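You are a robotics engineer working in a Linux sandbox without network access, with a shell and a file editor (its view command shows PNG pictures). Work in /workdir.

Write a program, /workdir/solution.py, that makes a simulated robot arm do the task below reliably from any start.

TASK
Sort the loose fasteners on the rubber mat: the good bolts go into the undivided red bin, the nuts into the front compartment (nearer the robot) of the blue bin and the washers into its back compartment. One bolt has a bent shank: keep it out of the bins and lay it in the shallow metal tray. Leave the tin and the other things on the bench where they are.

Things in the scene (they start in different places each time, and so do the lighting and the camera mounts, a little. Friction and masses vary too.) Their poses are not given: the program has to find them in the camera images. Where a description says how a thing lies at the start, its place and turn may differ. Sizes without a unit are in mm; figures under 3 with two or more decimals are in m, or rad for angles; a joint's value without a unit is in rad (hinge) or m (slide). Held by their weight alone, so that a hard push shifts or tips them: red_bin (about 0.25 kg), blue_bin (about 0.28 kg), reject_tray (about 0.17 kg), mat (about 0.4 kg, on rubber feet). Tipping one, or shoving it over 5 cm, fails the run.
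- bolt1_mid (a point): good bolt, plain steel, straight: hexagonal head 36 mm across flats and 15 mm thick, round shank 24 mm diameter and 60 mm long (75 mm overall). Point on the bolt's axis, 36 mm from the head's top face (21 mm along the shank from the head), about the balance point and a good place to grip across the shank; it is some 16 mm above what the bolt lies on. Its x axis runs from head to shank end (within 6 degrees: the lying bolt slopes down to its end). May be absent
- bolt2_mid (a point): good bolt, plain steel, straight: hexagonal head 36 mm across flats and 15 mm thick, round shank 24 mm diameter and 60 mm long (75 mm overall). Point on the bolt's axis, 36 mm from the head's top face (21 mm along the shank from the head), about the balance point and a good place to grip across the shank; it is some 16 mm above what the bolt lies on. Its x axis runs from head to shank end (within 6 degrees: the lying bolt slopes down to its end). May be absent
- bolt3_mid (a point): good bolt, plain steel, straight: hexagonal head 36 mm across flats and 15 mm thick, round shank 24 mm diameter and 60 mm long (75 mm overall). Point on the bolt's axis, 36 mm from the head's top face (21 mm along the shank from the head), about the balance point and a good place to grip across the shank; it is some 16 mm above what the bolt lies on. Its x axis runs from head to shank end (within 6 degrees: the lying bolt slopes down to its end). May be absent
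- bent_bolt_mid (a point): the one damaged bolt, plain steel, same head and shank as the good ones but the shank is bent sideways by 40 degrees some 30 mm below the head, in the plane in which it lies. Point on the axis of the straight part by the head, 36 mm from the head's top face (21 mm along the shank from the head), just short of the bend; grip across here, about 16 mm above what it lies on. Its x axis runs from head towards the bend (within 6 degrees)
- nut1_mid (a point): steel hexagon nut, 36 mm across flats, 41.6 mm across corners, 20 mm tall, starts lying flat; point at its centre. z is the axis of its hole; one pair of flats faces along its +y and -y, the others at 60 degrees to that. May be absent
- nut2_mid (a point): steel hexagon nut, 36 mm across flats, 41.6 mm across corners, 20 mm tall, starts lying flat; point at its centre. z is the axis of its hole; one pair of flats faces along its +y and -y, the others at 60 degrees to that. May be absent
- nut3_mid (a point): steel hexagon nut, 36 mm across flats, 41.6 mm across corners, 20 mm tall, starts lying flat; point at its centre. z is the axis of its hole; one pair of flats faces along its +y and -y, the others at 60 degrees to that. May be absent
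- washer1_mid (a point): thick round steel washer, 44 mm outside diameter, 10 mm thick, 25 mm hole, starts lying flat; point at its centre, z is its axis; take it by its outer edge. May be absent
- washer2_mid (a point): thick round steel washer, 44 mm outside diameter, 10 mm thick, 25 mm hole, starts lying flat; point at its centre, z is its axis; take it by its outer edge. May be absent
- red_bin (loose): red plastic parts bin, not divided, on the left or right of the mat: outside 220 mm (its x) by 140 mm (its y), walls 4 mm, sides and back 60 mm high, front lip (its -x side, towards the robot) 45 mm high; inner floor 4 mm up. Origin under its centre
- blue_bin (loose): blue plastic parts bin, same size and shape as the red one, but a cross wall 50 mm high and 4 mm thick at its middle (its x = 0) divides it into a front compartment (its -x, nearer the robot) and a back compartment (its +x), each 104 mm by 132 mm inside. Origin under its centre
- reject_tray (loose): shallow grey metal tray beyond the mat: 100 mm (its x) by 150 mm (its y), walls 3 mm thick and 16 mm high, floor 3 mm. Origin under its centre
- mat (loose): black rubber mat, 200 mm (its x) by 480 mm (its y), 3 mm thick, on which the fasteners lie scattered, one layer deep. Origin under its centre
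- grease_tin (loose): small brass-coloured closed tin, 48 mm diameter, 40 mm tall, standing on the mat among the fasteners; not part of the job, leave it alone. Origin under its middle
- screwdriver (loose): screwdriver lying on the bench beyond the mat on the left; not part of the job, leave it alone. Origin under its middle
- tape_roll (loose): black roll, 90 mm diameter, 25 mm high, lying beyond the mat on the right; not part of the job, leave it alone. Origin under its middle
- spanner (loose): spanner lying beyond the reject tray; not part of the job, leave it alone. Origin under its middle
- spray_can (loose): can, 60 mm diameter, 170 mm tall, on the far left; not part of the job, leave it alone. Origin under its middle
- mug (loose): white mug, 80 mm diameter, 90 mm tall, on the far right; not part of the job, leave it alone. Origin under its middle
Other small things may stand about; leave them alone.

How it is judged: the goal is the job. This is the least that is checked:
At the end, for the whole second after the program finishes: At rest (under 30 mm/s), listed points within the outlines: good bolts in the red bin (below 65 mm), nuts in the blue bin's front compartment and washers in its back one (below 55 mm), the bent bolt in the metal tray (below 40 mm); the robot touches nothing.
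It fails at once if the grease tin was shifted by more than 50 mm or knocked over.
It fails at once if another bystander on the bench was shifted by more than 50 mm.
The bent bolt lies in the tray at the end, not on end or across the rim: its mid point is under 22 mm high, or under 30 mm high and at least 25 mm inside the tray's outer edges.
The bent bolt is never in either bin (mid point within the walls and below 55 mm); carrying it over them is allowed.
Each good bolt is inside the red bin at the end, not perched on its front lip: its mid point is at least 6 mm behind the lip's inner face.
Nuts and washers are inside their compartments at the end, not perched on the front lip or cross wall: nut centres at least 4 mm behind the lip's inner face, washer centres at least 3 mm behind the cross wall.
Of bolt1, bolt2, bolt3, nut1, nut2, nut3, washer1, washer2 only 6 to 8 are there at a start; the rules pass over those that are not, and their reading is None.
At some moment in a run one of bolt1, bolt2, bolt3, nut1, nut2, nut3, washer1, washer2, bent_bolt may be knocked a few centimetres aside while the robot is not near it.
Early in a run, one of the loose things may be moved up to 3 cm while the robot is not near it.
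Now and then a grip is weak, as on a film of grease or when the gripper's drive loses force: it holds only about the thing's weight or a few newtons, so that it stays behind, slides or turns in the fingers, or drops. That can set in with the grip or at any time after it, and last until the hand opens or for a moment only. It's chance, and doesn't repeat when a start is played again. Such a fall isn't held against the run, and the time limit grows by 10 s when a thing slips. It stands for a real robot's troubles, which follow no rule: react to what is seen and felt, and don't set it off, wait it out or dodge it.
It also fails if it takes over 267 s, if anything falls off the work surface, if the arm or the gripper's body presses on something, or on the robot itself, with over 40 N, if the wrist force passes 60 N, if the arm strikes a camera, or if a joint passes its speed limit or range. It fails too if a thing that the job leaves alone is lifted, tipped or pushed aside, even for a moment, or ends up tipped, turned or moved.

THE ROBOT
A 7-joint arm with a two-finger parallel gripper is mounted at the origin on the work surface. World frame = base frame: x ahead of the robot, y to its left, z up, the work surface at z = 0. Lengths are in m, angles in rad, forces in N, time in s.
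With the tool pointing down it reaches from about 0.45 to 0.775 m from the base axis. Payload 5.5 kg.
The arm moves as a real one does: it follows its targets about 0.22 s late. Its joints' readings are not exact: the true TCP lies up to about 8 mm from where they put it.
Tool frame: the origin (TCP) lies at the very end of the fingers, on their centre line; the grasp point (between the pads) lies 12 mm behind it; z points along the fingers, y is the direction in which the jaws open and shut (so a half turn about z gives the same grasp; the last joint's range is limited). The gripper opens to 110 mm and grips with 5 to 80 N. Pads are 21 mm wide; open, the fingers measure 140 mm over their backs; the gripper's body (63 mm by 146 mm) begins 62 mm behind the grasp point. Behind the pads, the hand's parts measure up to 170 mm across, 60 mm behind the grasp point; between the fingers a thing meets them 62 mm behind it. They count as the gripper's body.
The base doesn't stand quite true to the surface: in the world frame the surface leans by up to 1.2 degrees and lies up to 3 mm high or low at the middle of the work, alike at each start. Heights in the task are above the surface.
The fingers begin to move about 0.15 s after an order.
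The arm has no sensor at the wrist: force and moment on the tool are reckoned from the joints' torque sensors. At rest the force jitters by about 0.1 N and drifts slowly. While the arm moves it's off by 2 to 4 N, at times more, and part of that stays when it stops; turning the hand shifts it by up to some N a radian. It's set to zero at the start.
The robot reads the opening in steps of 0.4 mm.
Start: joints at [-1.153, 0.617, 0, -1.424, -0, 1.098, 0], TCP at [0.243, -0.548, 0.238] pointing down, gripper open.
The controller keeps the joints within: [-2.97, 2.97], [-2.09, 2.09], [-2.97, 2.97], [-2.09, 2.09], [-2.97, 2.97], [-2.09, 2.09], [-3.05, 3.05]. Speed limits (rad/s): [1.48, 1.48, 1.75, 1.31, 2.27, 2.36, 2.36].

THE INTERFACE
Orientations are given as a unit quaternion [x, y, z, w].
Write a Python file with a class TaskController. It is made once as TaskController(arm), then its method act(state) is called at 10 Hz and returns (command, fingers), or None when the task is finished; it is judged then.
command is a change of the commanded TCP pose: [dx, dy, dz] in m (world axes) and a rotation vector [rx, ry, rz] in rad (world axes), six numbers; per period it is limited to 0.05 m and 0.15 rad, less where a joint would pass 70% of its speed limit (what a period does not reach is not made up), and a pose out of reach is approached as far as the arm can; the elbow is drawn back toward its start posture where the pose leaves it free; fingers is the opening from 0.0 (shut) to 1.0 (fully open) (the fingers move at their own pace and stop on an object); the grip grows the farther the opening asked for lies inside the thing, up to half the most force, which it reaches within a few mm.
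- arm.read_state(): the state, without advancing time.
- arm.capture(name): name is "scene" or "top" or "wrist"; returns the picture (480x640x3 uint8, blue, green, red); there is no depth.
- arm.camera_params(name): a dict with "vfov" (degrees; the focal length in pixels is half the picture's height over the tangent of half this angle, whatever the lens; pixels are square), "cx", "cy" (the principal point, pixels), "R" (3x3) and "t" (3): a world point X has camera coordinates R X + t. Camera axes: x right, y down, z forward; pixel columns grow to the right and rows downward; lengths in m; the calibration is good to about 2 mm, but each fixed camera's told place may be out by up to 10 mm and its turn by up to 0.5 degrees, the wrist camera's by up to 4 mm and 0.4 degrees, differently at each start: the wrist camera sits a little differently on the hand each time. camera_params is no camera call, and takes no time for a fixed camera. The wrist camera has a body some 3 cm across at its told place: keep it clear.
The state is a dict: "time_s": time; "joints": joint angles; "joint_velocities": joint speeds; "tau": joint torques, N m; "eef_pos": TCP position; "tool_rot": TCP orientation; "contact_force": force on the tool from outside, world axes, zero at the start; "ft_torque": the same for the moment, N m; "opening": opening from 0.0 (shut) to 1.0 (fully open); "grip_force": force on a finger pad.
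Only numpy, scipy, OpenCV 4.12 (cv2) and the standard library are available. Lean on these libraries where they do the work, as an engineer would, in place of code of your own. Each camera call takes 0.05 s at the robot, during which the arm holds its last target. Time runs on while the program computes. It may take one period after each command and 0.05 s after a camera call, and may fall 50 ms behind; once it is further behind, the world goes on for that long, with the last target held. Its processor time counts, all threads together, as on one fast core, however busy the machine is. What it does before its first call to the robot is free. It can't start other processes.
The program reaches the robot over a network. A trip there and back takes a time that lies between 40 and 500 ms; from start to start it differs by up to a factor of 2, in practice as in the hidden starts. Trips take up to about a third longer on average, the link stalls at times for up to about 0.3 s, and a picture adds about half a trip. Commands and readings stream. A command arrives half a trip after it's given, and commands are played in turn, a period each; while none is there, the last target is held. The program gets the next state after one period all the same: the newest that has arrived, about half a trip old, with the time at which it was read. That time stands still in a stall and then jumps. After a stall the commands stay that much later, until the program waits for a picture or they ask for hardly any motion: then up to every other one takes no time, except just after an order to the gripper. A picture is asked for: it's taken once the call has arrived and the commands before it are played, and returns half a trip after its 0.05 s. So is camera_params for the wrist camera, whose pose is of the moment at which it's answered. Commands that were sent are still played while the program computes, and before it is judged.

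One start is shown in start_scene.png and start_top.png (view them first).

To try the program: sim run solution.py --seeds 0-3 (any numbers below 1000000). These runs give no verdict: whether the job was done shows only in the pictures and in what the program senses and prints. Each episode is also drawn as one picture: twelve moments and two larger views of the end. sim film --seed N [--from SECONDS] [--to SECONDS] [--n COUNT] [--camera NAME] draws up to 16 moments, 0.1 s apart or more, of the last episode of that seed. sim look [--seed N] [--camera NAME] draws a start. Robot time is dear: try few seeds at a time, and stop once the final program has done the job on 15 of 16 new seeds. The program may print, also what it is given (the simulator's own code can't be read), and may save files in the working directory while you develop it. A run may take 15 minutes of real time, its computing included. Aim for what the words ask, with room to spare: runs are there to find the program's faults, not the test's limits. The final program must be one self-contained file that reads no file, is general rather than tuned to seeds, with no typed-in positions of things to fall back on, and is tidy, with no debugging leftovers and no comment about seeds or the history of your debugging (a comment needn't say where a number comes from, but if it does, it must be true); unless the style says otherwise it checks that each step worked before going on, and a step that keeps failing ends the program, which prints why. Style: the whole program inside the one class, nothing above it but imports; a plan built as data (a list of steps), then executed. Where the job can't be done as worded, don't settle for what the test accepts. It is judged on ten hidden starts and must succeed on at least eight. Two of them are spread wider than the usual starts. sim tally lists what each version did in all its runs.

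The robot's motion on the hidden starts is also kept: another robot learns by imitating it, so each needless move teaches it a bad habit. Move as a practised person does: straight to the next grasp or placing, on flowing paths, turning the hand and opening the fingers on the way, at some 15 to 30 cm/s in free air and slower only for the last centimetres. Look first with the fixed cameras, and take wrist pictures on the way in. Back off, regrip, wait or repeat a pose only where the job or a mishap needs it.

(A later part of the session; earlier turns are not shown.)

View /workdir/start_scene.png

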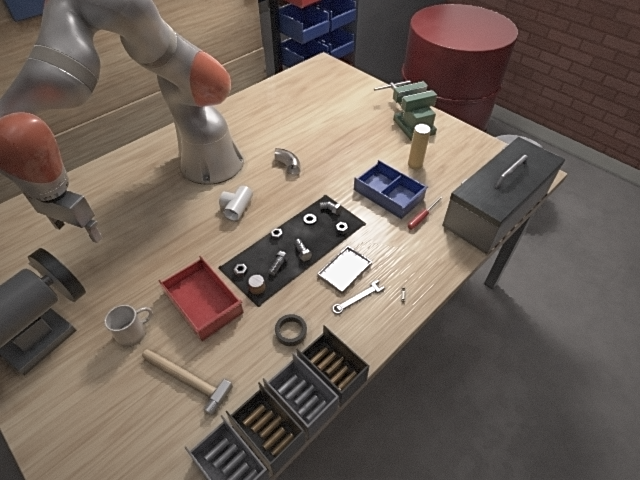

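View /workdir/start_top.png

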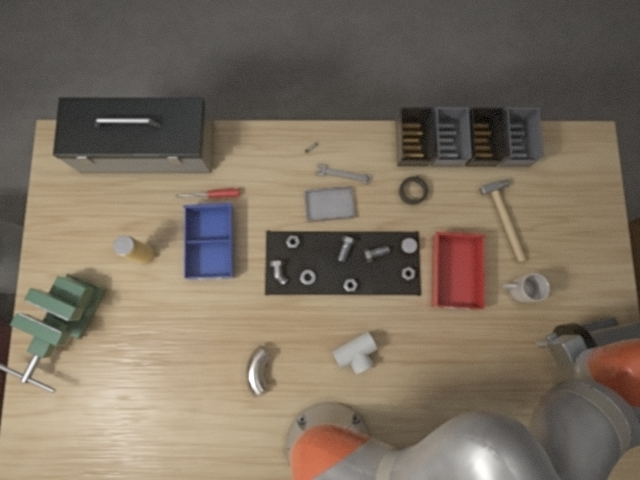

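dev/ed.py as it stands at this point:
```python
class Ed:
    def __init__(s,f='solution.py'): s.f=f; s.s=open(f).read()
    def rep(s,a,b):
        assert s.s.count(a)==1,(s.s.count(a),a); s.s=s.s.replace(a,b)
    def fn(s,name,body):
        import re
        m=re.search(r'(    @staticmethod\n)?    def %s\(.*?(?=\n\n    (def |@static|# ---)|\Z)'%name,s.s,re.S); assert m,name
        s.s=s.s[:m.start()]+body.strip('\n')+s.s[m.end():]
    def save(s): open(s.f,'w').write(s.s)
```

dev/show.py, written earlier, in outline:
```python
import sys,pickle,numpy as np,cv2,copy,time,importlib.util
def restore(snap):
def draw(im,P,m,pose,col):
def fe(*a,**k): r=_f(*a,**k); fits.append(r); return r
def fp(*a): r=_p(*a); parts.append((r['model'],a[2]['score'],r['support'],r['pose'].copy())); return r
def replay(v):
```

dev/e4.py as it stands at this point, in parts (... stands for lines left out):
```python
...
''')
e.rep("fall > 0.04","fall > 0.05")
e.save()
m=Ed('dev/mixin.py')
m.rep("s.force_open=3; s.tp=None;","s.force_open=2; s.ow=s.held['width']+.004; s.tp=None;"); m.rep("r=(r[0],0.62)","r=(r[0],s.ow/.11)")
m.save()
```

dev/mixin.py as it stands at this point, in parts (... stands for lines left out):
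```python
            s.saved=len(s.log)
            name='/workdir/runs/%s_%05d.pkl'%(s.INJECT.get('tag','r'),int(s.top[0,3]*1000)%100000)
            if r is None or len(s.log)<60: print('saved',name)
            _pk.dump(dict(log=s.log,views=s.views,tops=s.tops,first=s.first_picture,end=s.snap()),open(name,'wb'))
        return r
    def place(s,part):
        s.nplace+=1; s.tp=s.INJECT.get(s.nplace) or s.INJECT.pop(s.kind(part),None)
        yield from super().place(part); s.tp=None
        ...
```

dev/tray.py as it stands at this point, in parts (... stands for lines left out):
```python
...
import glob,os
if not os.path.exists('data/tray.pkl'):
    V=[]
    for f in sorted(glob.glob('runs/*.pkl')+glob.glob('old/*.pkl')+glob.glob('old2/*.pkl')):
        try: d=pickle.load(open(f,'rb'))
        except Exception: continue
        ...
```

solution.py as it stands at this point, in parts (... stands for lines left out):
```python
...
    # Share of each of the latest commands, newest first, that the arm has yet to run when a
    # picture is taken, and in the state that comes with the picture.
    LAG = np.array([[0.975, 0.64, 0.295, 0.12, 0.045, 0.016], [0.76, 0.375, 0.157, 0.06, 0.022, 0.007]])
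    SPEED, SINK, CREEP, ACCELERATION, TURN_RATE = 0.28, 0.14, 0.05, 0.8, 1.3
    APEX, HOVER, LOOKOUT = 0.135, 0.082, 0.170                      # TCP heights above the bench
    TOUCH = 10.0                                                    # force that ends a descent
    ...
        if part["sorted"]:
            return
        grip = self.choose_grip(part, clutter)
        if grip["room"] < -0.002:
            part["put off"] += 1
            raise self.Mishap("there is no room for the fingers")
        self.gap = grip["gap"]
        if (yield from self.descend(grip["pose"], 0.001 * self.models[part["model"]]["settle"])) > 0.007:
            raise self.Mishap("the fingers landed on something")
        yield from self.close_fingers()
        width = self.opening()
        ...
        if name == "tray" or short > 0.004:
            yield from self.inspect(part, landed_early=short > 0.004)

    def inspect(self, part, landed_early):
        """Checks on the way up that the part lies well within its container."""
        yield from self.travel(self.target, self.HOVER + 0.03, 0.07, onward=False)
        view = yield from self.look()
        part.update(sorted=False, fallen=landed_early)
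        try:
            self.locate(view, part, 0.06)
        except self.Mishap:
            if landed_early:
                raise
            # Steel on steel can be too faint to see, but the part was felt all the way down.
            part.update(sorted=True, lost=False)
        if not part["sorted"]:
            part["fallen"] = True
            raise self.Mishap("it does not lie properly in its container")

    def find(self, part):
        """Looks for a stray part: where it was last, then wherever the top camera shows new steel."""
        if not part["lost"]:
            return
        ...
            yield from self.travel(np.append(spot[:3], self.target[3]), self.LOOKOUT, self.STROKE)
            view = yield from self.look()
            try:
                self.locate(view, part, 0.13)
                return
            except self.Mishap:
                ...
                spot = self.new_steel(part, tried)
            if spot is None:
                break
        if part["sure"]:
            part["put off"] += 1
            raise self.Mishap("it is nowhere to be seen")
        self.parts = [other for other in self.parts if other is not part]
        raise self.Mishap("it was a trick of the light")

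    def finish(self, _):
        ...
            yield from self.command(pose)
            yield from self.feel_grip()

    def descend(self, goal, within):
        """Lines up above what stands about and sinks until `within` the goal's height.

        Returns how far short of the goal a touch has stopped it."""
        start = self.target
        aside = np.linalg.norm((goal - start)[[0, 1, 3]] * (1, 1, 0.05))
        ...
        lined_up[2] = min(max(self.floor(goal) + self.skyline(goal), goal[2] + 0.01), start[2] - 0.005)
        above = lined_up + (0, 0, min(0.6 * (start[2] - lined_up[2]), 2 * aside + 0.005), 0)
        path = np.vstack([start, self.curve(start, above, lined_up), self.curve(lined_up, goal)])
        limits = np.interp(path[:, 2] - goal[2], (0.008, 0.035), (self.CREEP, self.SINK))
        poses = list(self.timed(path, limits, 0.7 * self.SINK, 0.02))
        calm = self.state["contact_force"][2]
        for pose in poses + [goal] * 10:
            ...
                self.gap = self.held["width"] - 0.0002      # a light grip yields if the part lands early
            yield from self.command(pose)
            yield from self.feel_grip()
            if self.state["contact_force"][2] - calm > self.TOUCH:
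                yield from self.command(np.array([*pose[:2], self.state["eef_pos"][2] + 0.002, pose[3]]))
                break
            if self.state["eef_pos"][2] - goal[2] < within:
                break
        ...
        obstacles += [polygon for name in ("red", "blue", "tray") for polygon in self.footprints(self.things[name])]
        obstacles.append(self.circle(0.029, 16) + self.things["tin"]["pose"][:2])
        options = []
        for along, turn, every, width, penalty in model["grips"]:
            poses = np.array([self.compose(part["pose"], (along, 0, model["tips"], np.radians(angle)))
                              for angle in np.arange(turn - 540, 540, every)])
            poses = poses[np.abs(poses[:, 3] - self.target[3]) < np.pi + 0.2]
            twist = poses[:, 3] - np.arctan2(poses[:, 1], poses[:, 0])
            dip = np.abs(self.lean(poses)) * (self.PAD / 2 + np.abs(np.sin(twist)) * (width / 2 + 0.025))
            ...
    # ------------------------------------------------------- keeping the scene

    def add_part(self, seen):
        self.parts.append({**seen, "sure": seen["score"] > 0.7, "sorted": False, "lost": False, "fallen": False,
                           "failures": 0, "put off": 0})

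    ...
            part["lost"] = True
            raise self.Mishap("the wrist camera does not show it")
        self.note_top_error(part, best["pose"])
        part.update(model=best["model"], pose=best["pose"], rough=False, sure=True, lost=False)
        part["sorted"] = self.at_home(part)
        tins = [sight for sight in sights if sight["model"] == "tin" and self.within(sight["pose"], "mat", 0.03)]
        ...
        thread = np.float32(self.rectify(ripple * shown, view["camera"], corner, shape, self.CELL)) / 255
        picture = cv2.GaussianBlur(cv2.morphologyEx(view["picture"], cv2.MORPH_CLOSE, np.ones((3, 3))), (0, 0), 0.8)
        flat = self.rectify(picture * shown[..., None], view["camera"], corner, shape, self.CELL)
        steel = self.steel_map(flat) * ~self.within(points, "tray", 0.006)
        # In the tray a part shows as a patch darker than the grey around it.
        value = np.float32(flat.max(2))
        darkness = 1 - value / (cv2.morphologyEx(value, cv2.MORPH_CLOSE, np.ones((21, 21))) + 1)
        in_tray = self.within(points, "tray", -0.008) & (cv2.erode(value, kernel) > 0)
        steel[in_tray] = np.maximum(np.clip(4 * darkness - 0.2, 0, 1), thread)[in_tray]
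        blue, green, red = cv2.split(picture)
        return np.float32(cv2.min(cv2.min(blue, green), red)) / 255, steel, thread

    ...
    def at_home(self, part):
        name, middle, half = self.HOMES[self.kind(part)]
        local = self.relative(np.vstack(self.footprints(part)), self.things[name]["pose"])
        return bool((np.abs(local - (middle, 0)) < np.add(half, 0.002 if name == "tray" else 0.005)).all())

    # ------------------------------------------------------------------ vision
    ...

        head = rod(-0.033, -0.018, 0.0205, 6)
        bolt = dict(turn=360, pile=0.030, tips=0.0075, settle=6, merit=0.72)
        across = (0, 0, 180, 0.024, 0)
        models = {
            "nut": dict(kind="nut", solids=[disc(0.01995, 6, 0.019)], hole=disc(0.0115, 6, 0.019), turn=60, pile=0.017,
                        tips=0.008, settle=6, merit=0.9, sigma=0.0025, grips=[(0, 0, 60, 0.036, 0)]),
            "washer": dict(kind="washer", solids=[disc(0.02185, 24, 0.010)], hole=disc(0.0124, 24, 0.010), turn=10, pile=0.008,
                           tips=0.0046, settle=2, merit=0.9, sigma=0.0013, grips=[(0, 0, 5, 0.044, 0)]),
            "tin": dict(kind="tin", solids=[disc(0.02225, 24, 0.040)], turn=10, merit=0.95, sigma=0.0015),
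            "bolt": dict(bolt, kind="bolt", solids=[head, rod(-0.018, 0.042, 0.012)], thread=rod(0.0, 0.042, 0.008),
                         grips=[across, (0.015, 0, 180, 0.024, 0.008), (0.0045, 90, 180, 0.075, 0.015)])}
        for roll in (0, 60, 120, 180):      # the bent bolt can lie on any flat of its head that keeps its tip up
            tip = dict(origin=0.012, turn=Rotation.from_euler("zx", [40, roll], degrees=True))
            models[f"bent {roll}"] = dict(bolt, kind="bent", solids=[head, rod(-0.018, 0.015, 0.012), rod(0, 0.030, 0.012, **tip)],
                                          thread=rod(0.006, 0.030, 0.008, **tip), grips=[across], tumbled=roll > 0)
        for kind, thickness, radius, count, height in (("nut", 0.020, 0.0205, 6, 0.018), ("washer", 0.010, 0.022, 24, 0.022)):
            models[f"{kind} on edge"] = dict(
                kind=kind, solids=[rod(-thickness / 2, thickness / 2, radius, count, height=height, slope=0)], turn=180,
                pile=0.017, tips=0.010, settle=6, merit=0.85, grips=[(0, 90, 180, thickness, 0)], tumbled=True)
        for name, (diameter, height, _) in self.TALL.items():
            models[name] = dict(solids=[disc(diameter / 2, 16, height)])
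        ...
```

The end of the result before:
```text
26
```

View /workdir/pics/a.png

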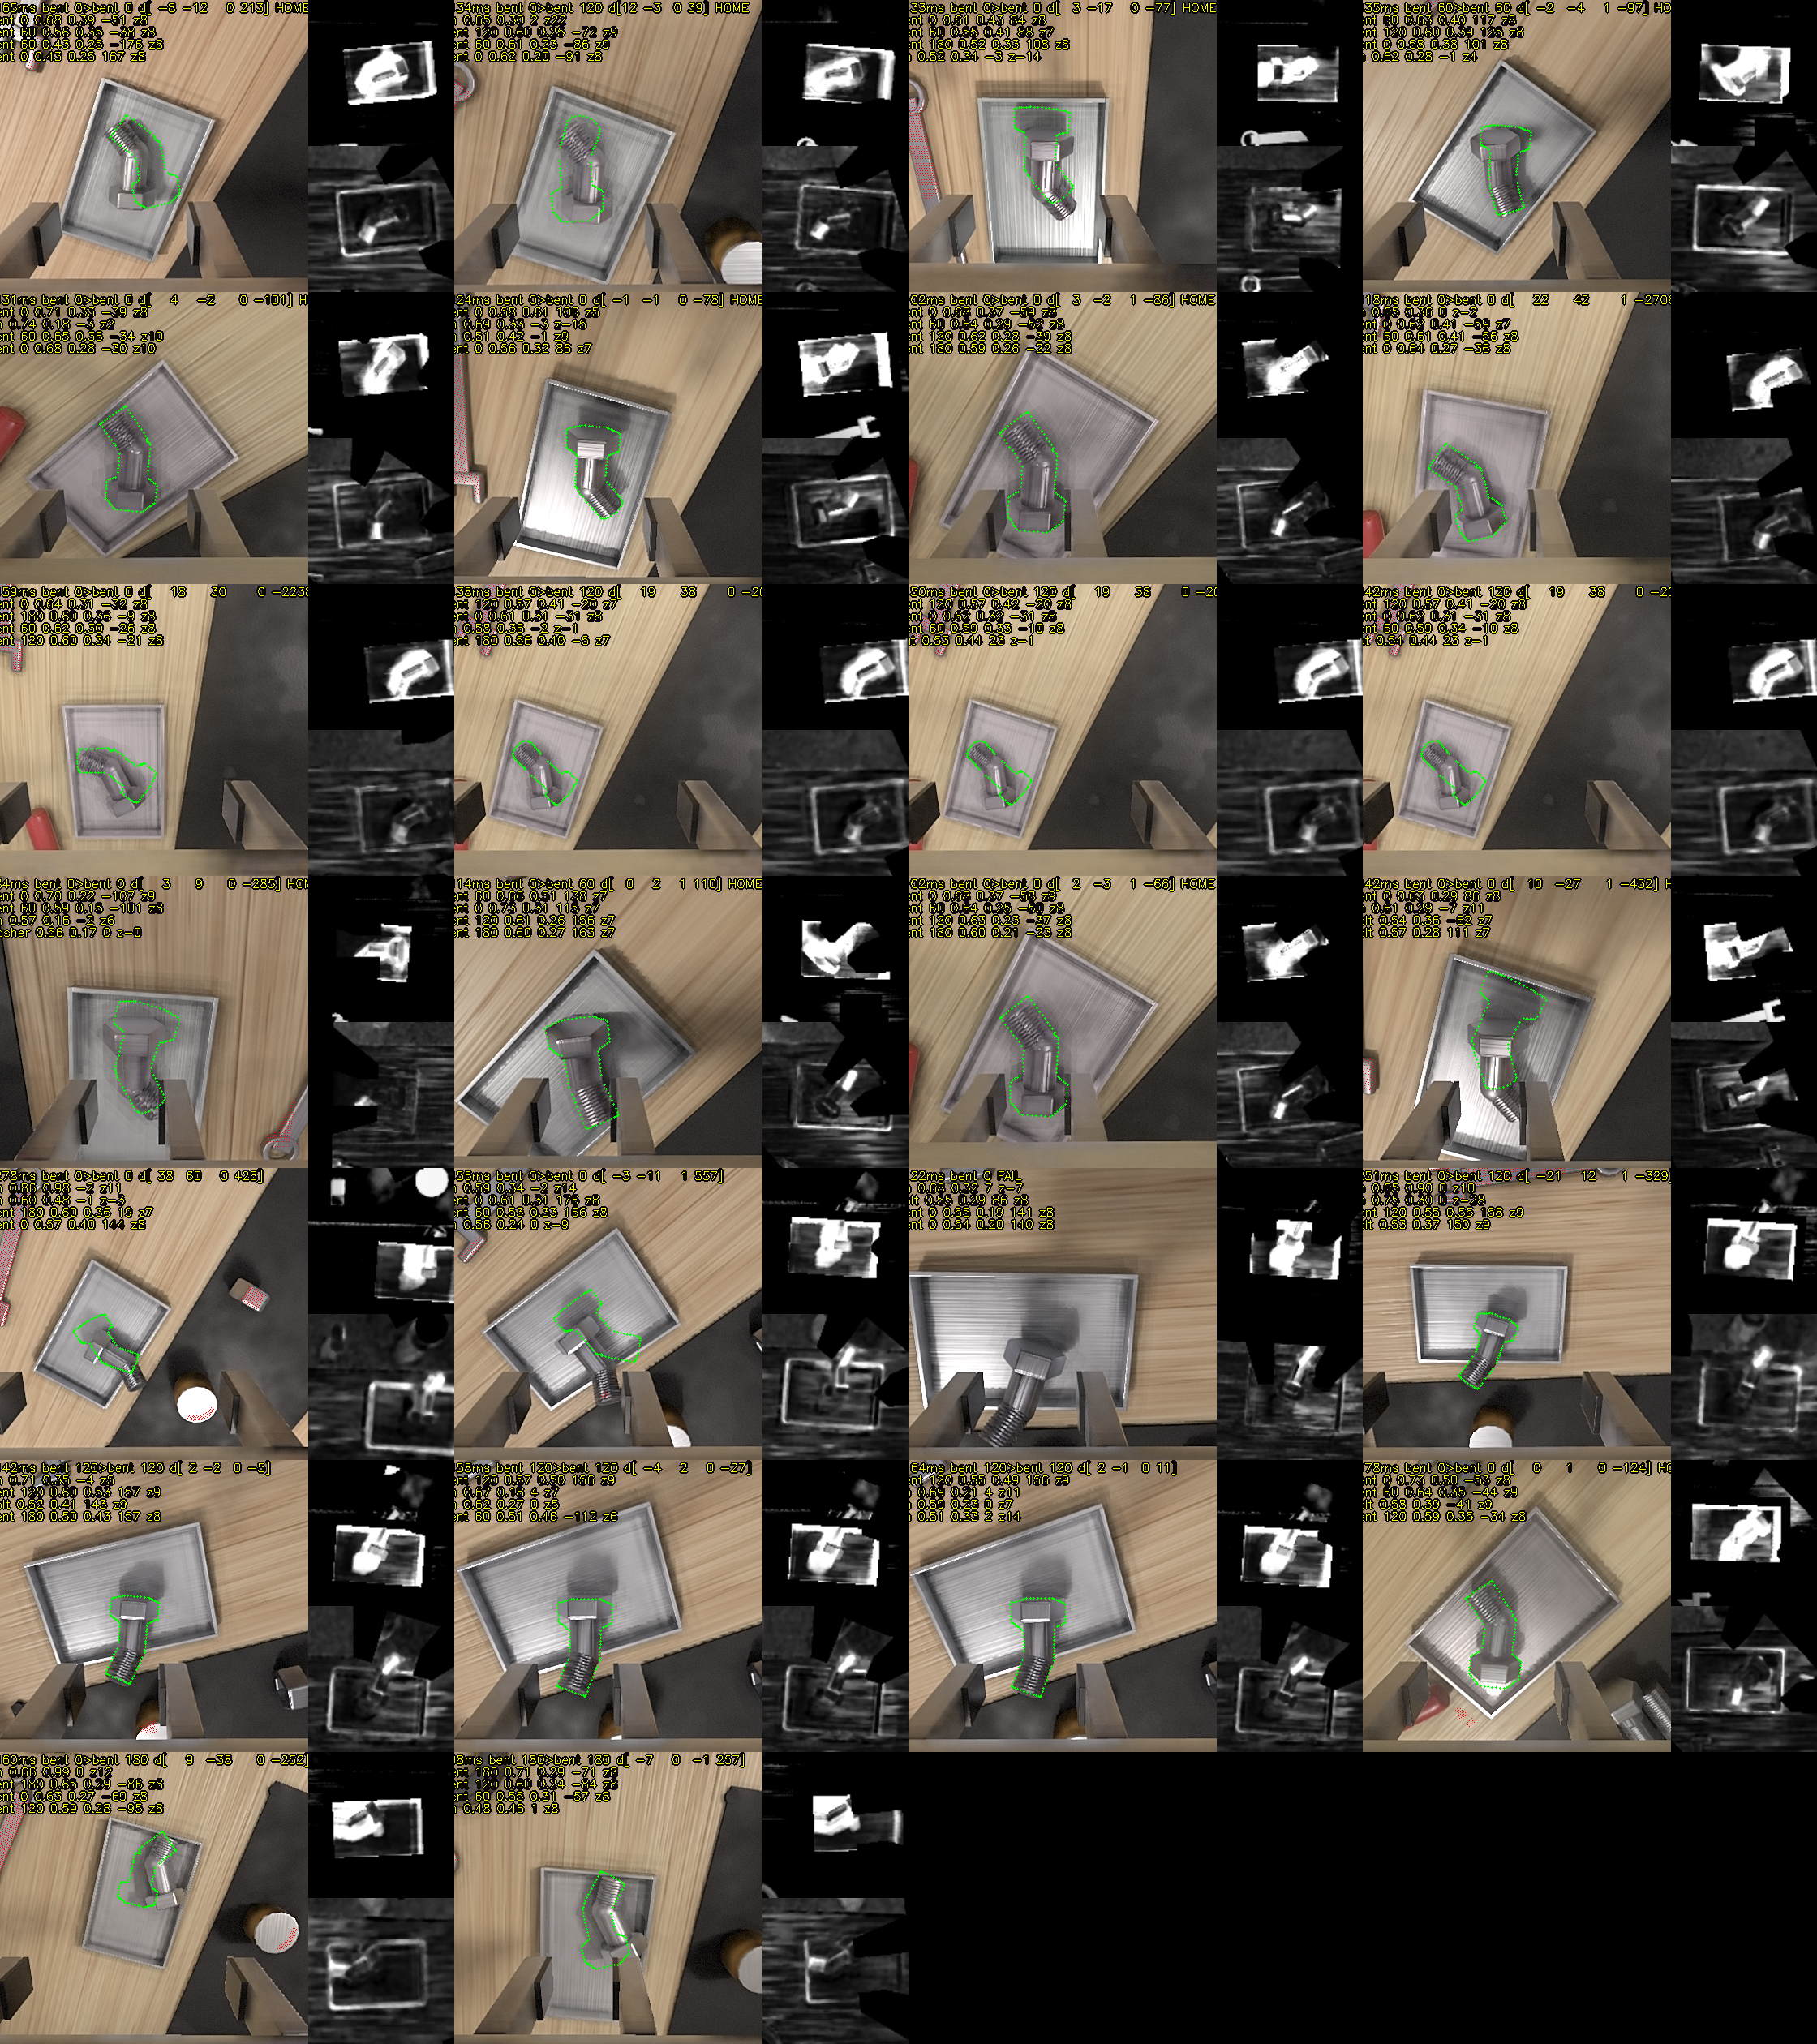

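```bash
cd /workdir && export OPENBLAS_NUM_THREADS=1; cat > /tmp/e.py <<'E'
import sys; sys.path.insert(0,'dev')
from ed import Ed
e=Ed()
a=e.s.index("        # In the tray a part shows as a patch darker"); b=e.s.index("        blue, green, red = cv2.split(picture)")
e.s=e.s[:a]+'''        # Against the grey tray a part shows by its streaks of light and dark, which its shadow lacks.
        value = np.float32(flat.max(2))
        light, dark = (cv2.morphologyEx(value, operation, np.ones((7, 7))) for operation in (cv2.MORPH_CLOSE, cv2.MORPH_OPEN))
        streaks = np.clip(5 * (1 - dark / (light + 1)) - 0.3, 0, 1)
        streaks = cv2.morphologyEx(cv2.morphologyEx(np.maximum(streaks, thread), cv2.MORPH_CLOSE, np.ones((3, 3))), cv2.MORPH_OPEN, kernel)
        in_tray = self.within(points, "tray", 0.006) & (cv2.erode(value, kernel) > 0)
        steel[in_tray] = streaks[in_tray]
'''+e.s[b:]
e.save()
E
python3 /tmp/e.py; python3 dev/tray.py
```

View /workdir/pics/a.png

```text
26
```

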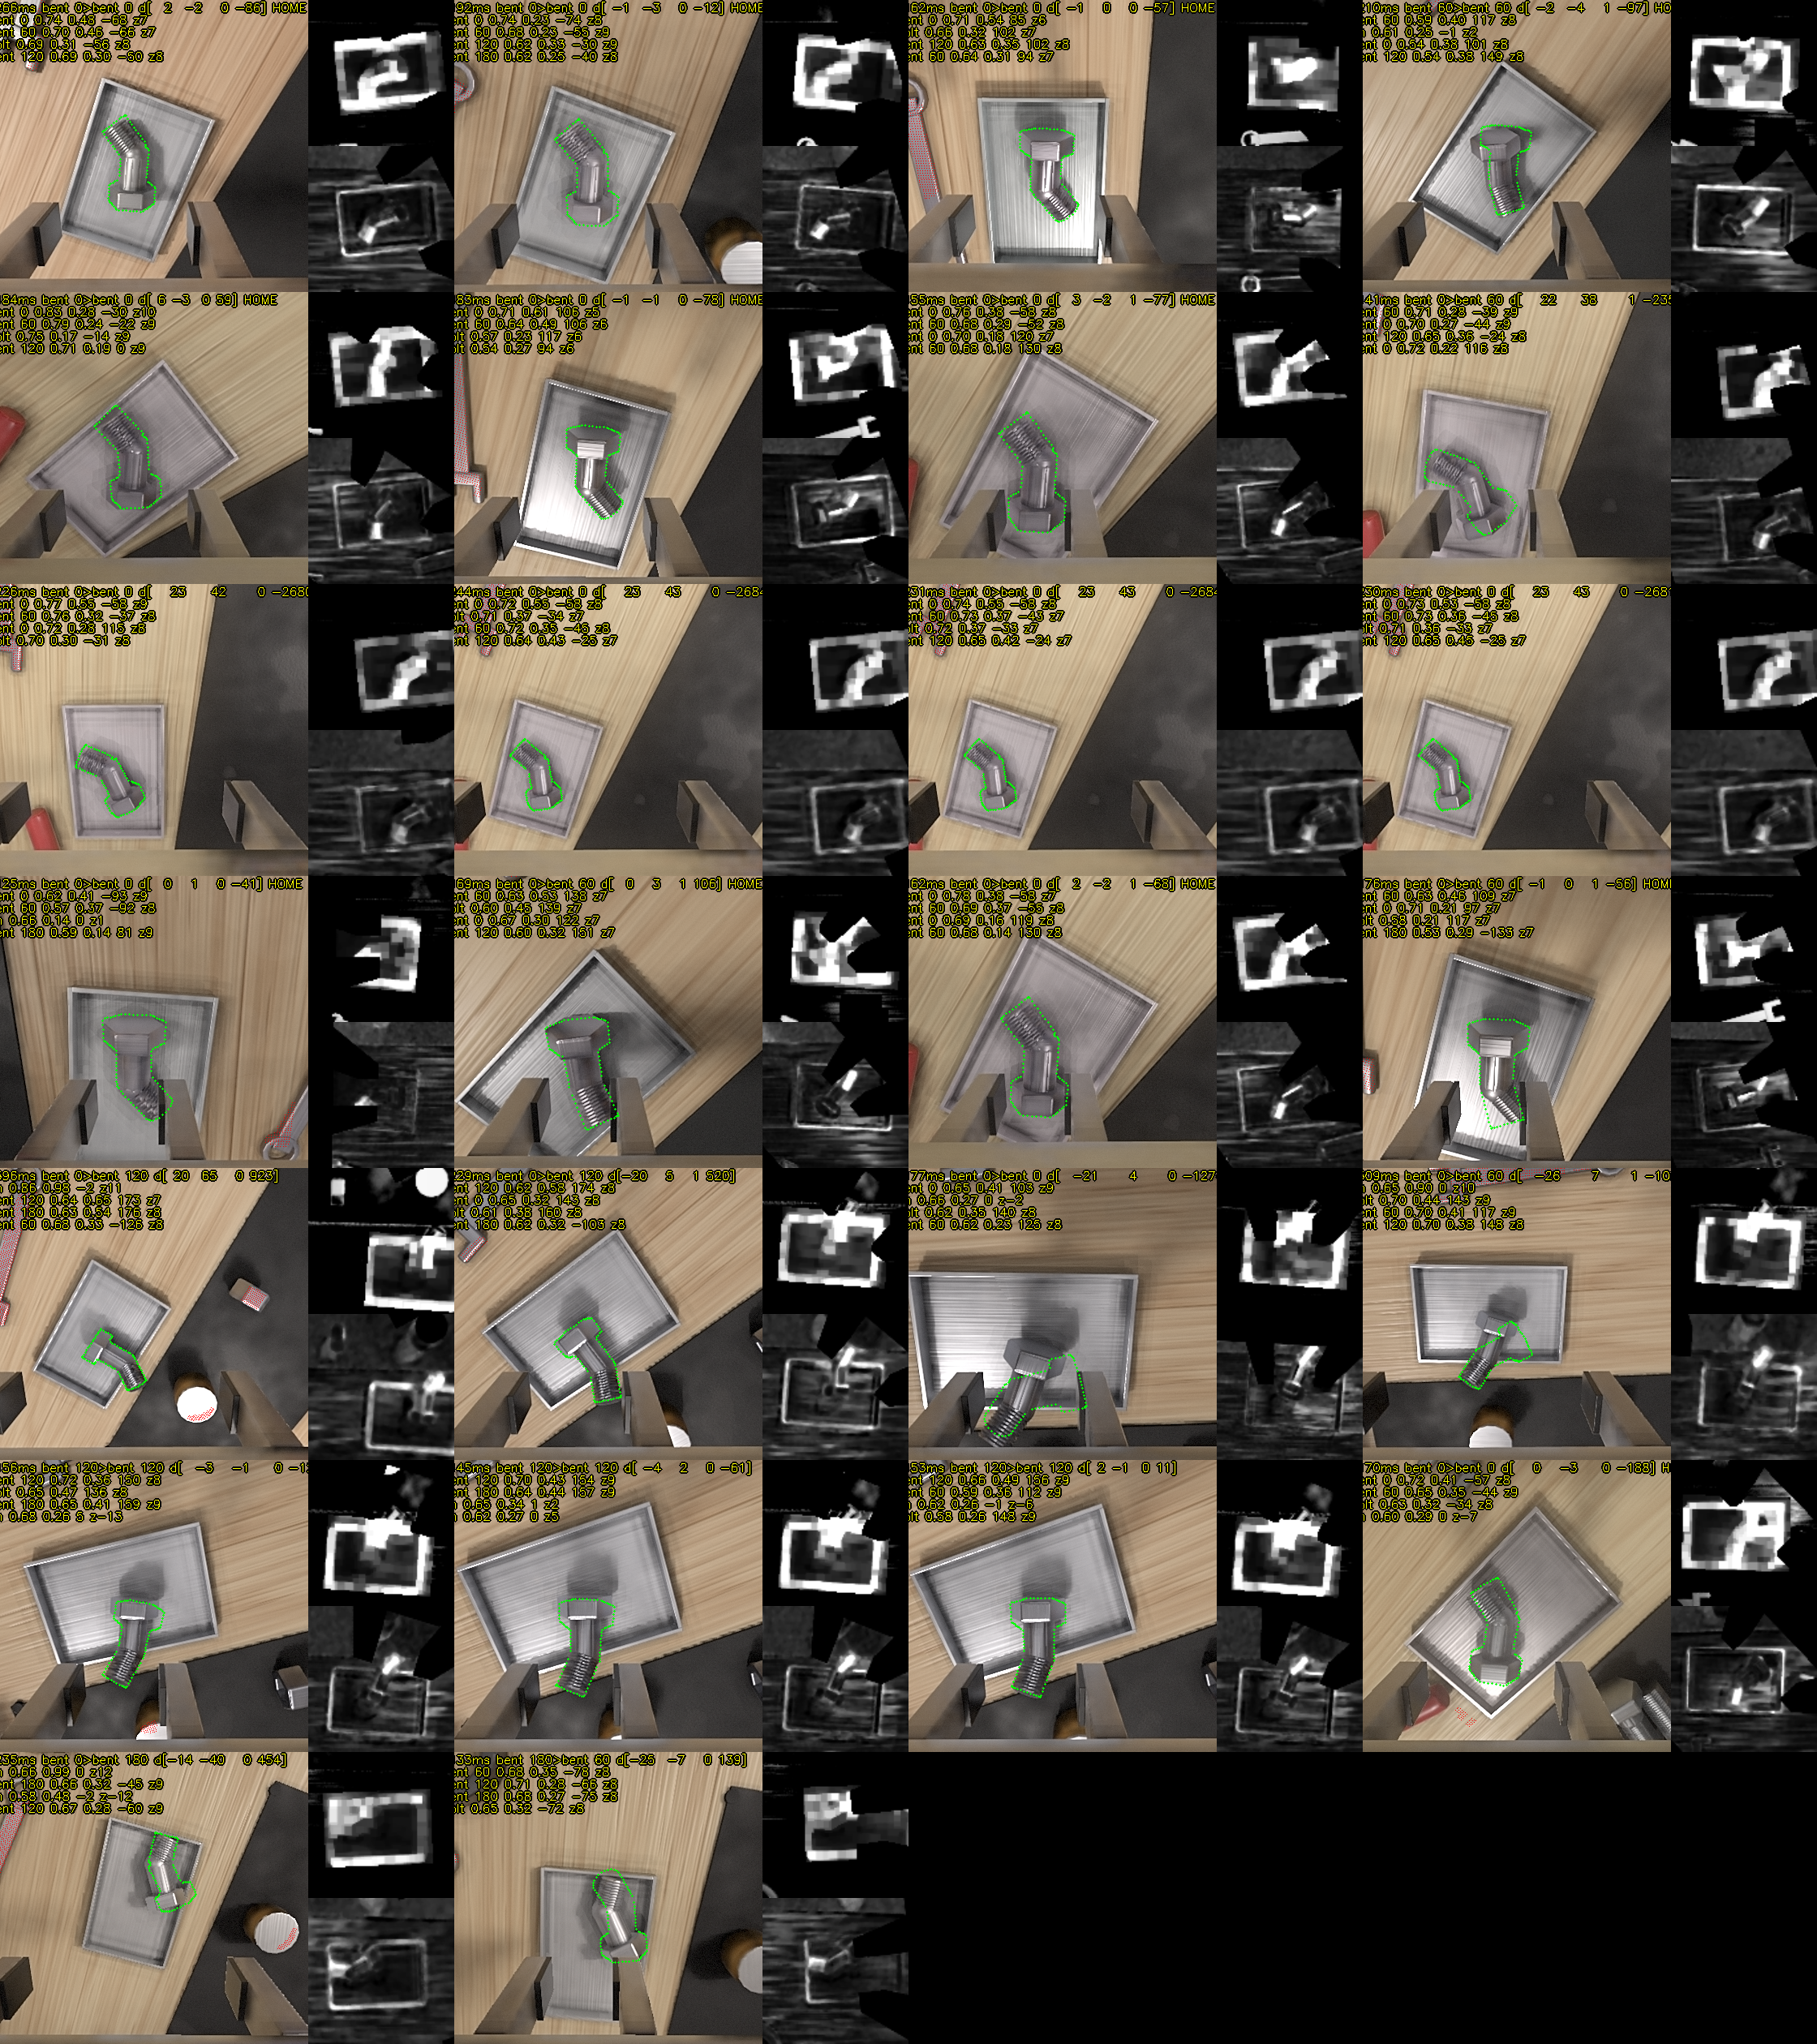

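```bash
cd /workdir && export OPENBLAS_NUM_THREADS=1; cat > /tmp/e.py <<'E'
import sys; sys.path.insert(0,'dev')
from ed import Ed
e=Ed()
e.rep('''        in_tray = self.within(points, "tray", 0.006) & (cv2.erode(value, kernel) > 0)
        steel[in_tray] = streaks[in_tray]
''','''        streaks *= np.where(self.within(points, "tray", -0.011), 1, 0.4) * (cv2.erode(value, kernel) > 0)      # its walls streak too
        steel = np.where(self.within(points, "tray", 0.006), streaks, self.steel_map(flat))
''')
e.rep('''        steel = self.steel_map(flat) * ~self.within(points, "tray", 0.006)
''','')
e.rep('''np.add(half, 0.002 if name == "tray" else 0.005)''','np.add(half, 0.005)')
# grips
e.rep('''        for along, turn, every, width, penalty in model["grips"]:
            poses = np.array([self.compose(part["pose"], (along, 0, model["tips"], np.radians(angle)))
                              for angle in np.arange(turn - 540, 540, every)])
''','''        for along, aside, turn, every, width, penalty in model["grips"]:
            poses = np.array([self.compose(self.compose(part["pose"], (along, 0, model["tips"], angle)), (shift, 0, 0, 0))
                              for angle in np.radians(np.arange(turn - 540, 540, every)) for shift in {aside, -aside}])
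''')
e.rep('across = (0, 0, 180, 0.024, 0)','across, by_head = (0, 0, 0, 180, 0.024, 0), (-0.029, 0, 0, 180, 0.041, 0.02)')
e.rep('grips=[(0, 0, 60, 0.036, 0)]','grips=[(0, 0, 0, 60, 0.036, 0), (0, 0.006, 0, 60, 0.036, 0.01)]')
e.rep('grips=[(0, 0, 5, 0.044, 0)]','grips=[(0, 0, 0, 5, 0.044, 0)]')
e.rep('grips=[across, (0.015, 0, 180, 0.024, 0.008), (0.0045, 90, 180, 0.075, 0.015)])}','''grips=[across, by_head, (0.015, 0, 0, 180, 0.024, 0.008),
                                (0.0045, 0, 90, 180, 0.075, 0.015), (0.0045, 0.007, 90, 180, 0.075, 0.02)])}''')
e.rep('grips=[across], tumbled','grips=[across, by_head], tumbled')
e.rep('grips=[(0, 90, 180, thickness, 0)]','grips=[(0, 0, 90, 180, thickness, 0)]')
e.rep('''        if grip["room"] < -0.002:
            part["put off"] += 1''','''        if grip["room"] < (-0.005 if part["put off"] else -0.001):
            part["put off"] += 1''')
e.rep('''        if (yield from self.descend(grip["pose"], 0.001 * self.models[part["model"]]["settle"])) > 0.007:
''','''        wary = grip["room"] < 0.002 or (part["fallen"] and part["merit"] < 1)
        if (yield from self.descend(grip["pose"], self.models[part["model"]]["settle"], wary)) > 0.007:
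''')
e.s=e.s.replace('settle=6','settle=0.006').replace('settle=2','settle=0.002')
e.rep('''    def descend(self, goal, within):
        """Lines up above what stands about and sinks until `within` the goal's height.

        Returns how far short of the goal a touch has stopped it."""''','''    def descend(self, goal, within, wary=False):
        """Lines up above what stands about and sinks until `within` the goal's height.

        If `wary` of landing on something, it feels its way down, as the stiff arm can't stop in time otherwise.
        Returns how far short of the goal a touch has stopped it."""''')
e.rep('''        limits = np.interp(path[:, 2] - goal[2], (0.008, 0.035), (self.CREEP, self.SINK))
''','''        heights, slowest = ((0.033, 0.060), self.FEEL) if wary else ((0.008, 0.035), self.CREEP)
        limits = np.interp(path[:, 2] - goal[2], heights, (slowest, self.SINK))
''')
e.rep('''            if self.state["contact_force"][2] - calm > self.TOUCH:
                yield from self.command(np.array([*pose[:2], self.state["eef_pos"][2] + 0.002, pose[3]]))
''','''            if self.state["contact_force"][2] - calm > self.TOUCH * (0.7 if wary else 1):
                yield from self.command(np.array([*pose[:2], self.state["eef_pos"][2] + (0.01 if wary else 0.002), pose[3]]))
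''')
e.rep('SPEED, SINK, CREEP, ACCELERATION, TURN_RATE = 0.28, 0.14, 0.05, 0.8, 1.3','''SPEED, SINK, CREEP, FEEL = 0.28, 0.14, 0.05, 0.008
    ACCELERATION, TURN_RATE = 0.8, 1.3''')
e.rep('''part.update(model=best["model"], pose=best["pose"], rough=False, sure=True, lost=False)''','''part.update(model=best["model"], pose=best["pose"], merit=best["merit"], rough=False, lost=False)''')
e.rep('''{**seen, "sure": seen["score"] > 0.7, "sorted"''','''{**seen, "merit": 0, "sorted"''')
e.rep('''        if part["sure"]:
''','''        if part["merit"] or self.kind(part) == "bent":
''')
e.rep('raise self.Mishap("it was a trick of the light")','raise self.Mishap("the top camera had mistaken something else for it")')
e.rep('self.locate(view, part, 0.13)','self.locate(view, part, 0.15)')
e.fn('inspect','''
    def inspect(self, part, landed_early):
        """Checks on the way up that the part lies well within its container."""
        yield from self.travel(self.target, self.HOVER + 0.03, 0.07, onward=False)
        view = yield from self.look()
        part.update(sorted=False, fallen=landed_early, merit=0.1)
        try:
            self.locate(view, part, 0.06)
        except self.Mishap:
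            if landed_early:
                raise
        if not landed_early and part["merit"] < 0.9:
            # Steel on steel can be too faint to see, but the part was felt all the way down.
            part.update(sorted=True, lost=False)
        if not part["sorted"]:
            part["fallen"] = True
            raise self.Mishap("it does not lie properly in its container")
''')
e.save()
s=open('dev/mixin.py').read()
s=s.replace("views=s.views,tops=s.tops,","views=s.views[-36:],tops=s.tops[-4:],")
s=s.replace("    def place(s,part):","""    def descend(s,goal,within,wary=False):
        if wary: print('  wary at %.1f'%s.state['time_s'])
        return (yield from super().descend(goal,within,wary))
    def place(s,part):""")
open('dev/mixin.py','w').write(s)
E
python3 /tmp/e.py; python3 dev/tray.py; cat > dev/grips.py <<'E'
from show import *
import glob
for f in sorted(glob.glob(sys.argv[1])):
    try: d=pickle.load(open(f,'rb'))
    except Exception as e: continue
    out=[]
    for v in d['views']:
        if v['what']=='locate' and v['radius']<.1:
            restore(v['snap']); p=c.parts[v['i']]
            try: cl=c.locate(v['view'],p,v['radius'])
            except c.Mishap: out.append('%.0f FAIL'%c.state['time_s']); continue
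            if p['sorted']: continue
            t=time.process_time(); g=c.choose_grip(p,cl); out.append('%.0f %s w%.0f r%.0f m%.2f %dms'%(c.state['time_s'],p['model'],g['width']*1e3,g['room']*1e3,p['merit'],1e3*(time.process_time()-t)))
    print(f,' | '.join(out))
E
python3 dev/grips.py 'runs/*.pkl'; python3 dev/grips.py 'old/*.pkl'
```

View /workdir/pics/a.png

```text
26
runs/r_27743.pkl 2 nut w36 r31 m1.31 8ms | 9 FAIL | 16 bolt w24 r23 m1.15 14ms | 22 bolt w24 r3 m1.16 17ms | 30 nut w36 r16 m1.33 6ms | 35 nut on edge w20 r12 m1.00 3ms | 42 bolt w24 r5 m0.94 15ms | 49 FAIL | 54 bolt w24 r2 m1.12 16ms | 61 nut w36 r49 m1.25 7ms | 68 washer w44 r10 m1.39 7ms | 75 washer w44 r25 m1.39 7ms | 82 bent 0 w24 r72 m1.02 6ms | 88 bent 120 w24 r4 m0.89 6ms | 91 bent 0 w24 r3 m0.82 6ms | 92 bent 120 w41 r12 m0.97 7ms | 93 bent 120 w41 r12 m0.94 6ms | 93 bent 120 w41 r16 m0.90 6ms
runs/r_36208.pkl 3 nut w36 r23 m1.34 6ms | 8 bolt w24 r52 m1.18 16ms | 14 bolt w24 r-1 m0.79 17ms | 16 bolt w75 r0 m0.92 12ms | 17 washer w44 r13 m1.40 7ms | 24 bolt w24 r32 m1.18 14ms | 31 bolt w24 r6 m1.17 14ms | 37 washer w44 r41 m1.38 6ms | 45 bolt w75 r4 m1.19 16ms | 46 FAIL | 56 bent 0 w24 r33 m1.13 6ms | 62 bent 0 w24 r5 m1.08 5ms | 68 bolt w75 r-0 m1.14 16ms | 69 bolt w41 r3 m1.05 15ms | 69 bolt w75 r-2 m1.03 14ms | 70 bolt w75 r4 m1.15 14ms | 71 bolt w75 r5 m1.11 14ms | 71 bolt w41 r-0 m1.05 13ms
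runs/r_52952.pkl 3 nut w36 r51 m1.38 7ms | 8 nut w36 r8 m1.36 8ms | 14 washer w44 r39 m1.40 7ms | 21 nut w36 r32 m1.41 7ms | 28 bolt w24 r29 m1.22 14ms | 35 bolt w24 r27 m1.31 14ms | 41 washer w44 r83 m1.41 6ms | 50 bent 0 w24 r55 m1.07 6ms | 56 bent 180 w24 r-3 m0.86 6ms
old/r_10274.pkl 3 nut w36 r58 m1.33 8ms | 11 washer w44 r13 m1.41 6ms | 14 washer w44 r13 m1.28 6ms | 20 bolt w24 r12 m1.33 14ms | 28 bolt w24 r51 m1.12 13ms | 35 nut w36 r12 m1.36 6ms | 42 washer w44 r42 m1.38 6ms | 50 bent 0 w24 r100 m1.14 5ms
old/r_25531.pkl 3 nut w36 r45 m1.39 5ms | 9 bolt w24 r56 m1.33 15ms | 18 nut w36 r10 m1.37 7ms | 27 bolt w24 r45 m1.31 14ms | 34 nut w36 r19 m1.39 6ms | 41 bolt w24 r84 m1.21 14ms | 49 bent 0 w24 r54 m1.16 6ms
old/r_38266.pkl 3 washer w44 r27 m1.38 6ms | 9 washer w44 r58 m1.35 6ms | 17 bolt w24 r17 m1.10 13ms | 24 bolt w24 r37 m1.19 14ms | 30 nut w36 r24 m1.30 6ms | 38 nut w36 r51 m1.30 6ms | 46 bent 0 w24 r100 m1.01 5ms
old/r_38434.pkl 3 nut w36 r60 m1.35 7ms | 11 nut w36 r23 m1.34 6ms | 17 bolt w24 r35 m1.23 13ms | 25 nut w36 r17 m1.36 7ms | 32 bolt w24 r19 m1.15 14ms | 40 washer w44 r19 m1.37 6ms | 47 washer w44 r36 m1.40 6ms | 54 bolt w24 r79 m1.16 14ms | 62 bent 60 w24 r100 m1.08 5ms
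old/r_39965.pkl 4 washer w44 r28 m1.39 7ms | 10 nut w36 r15 m1.37 7ms | 16 washer w44 r38 m1.40 6ms | 23 bolt w24 r36 m1.25 14ms | 31 bolt w24 r17 m1.20 13ms | 38 bolt w24 r82 m1.31 13ms | 45 bent 0 w24 r16 m1.00 7ms
old/r_43063.pkl 3 nut w36 r29 m1.34 6ms | 11 nut w36 r36 m1.34 6ms | 18 bolt w24 r7 m1.26 14ms | 26 washer w44 r50 m1.36 6ms | 34 washer w44 r27 m1.38 7ms | 42 bolt w24 r100 m1.21 17ms | 50 bent 0 w24 r28 m1.17 5ms
```

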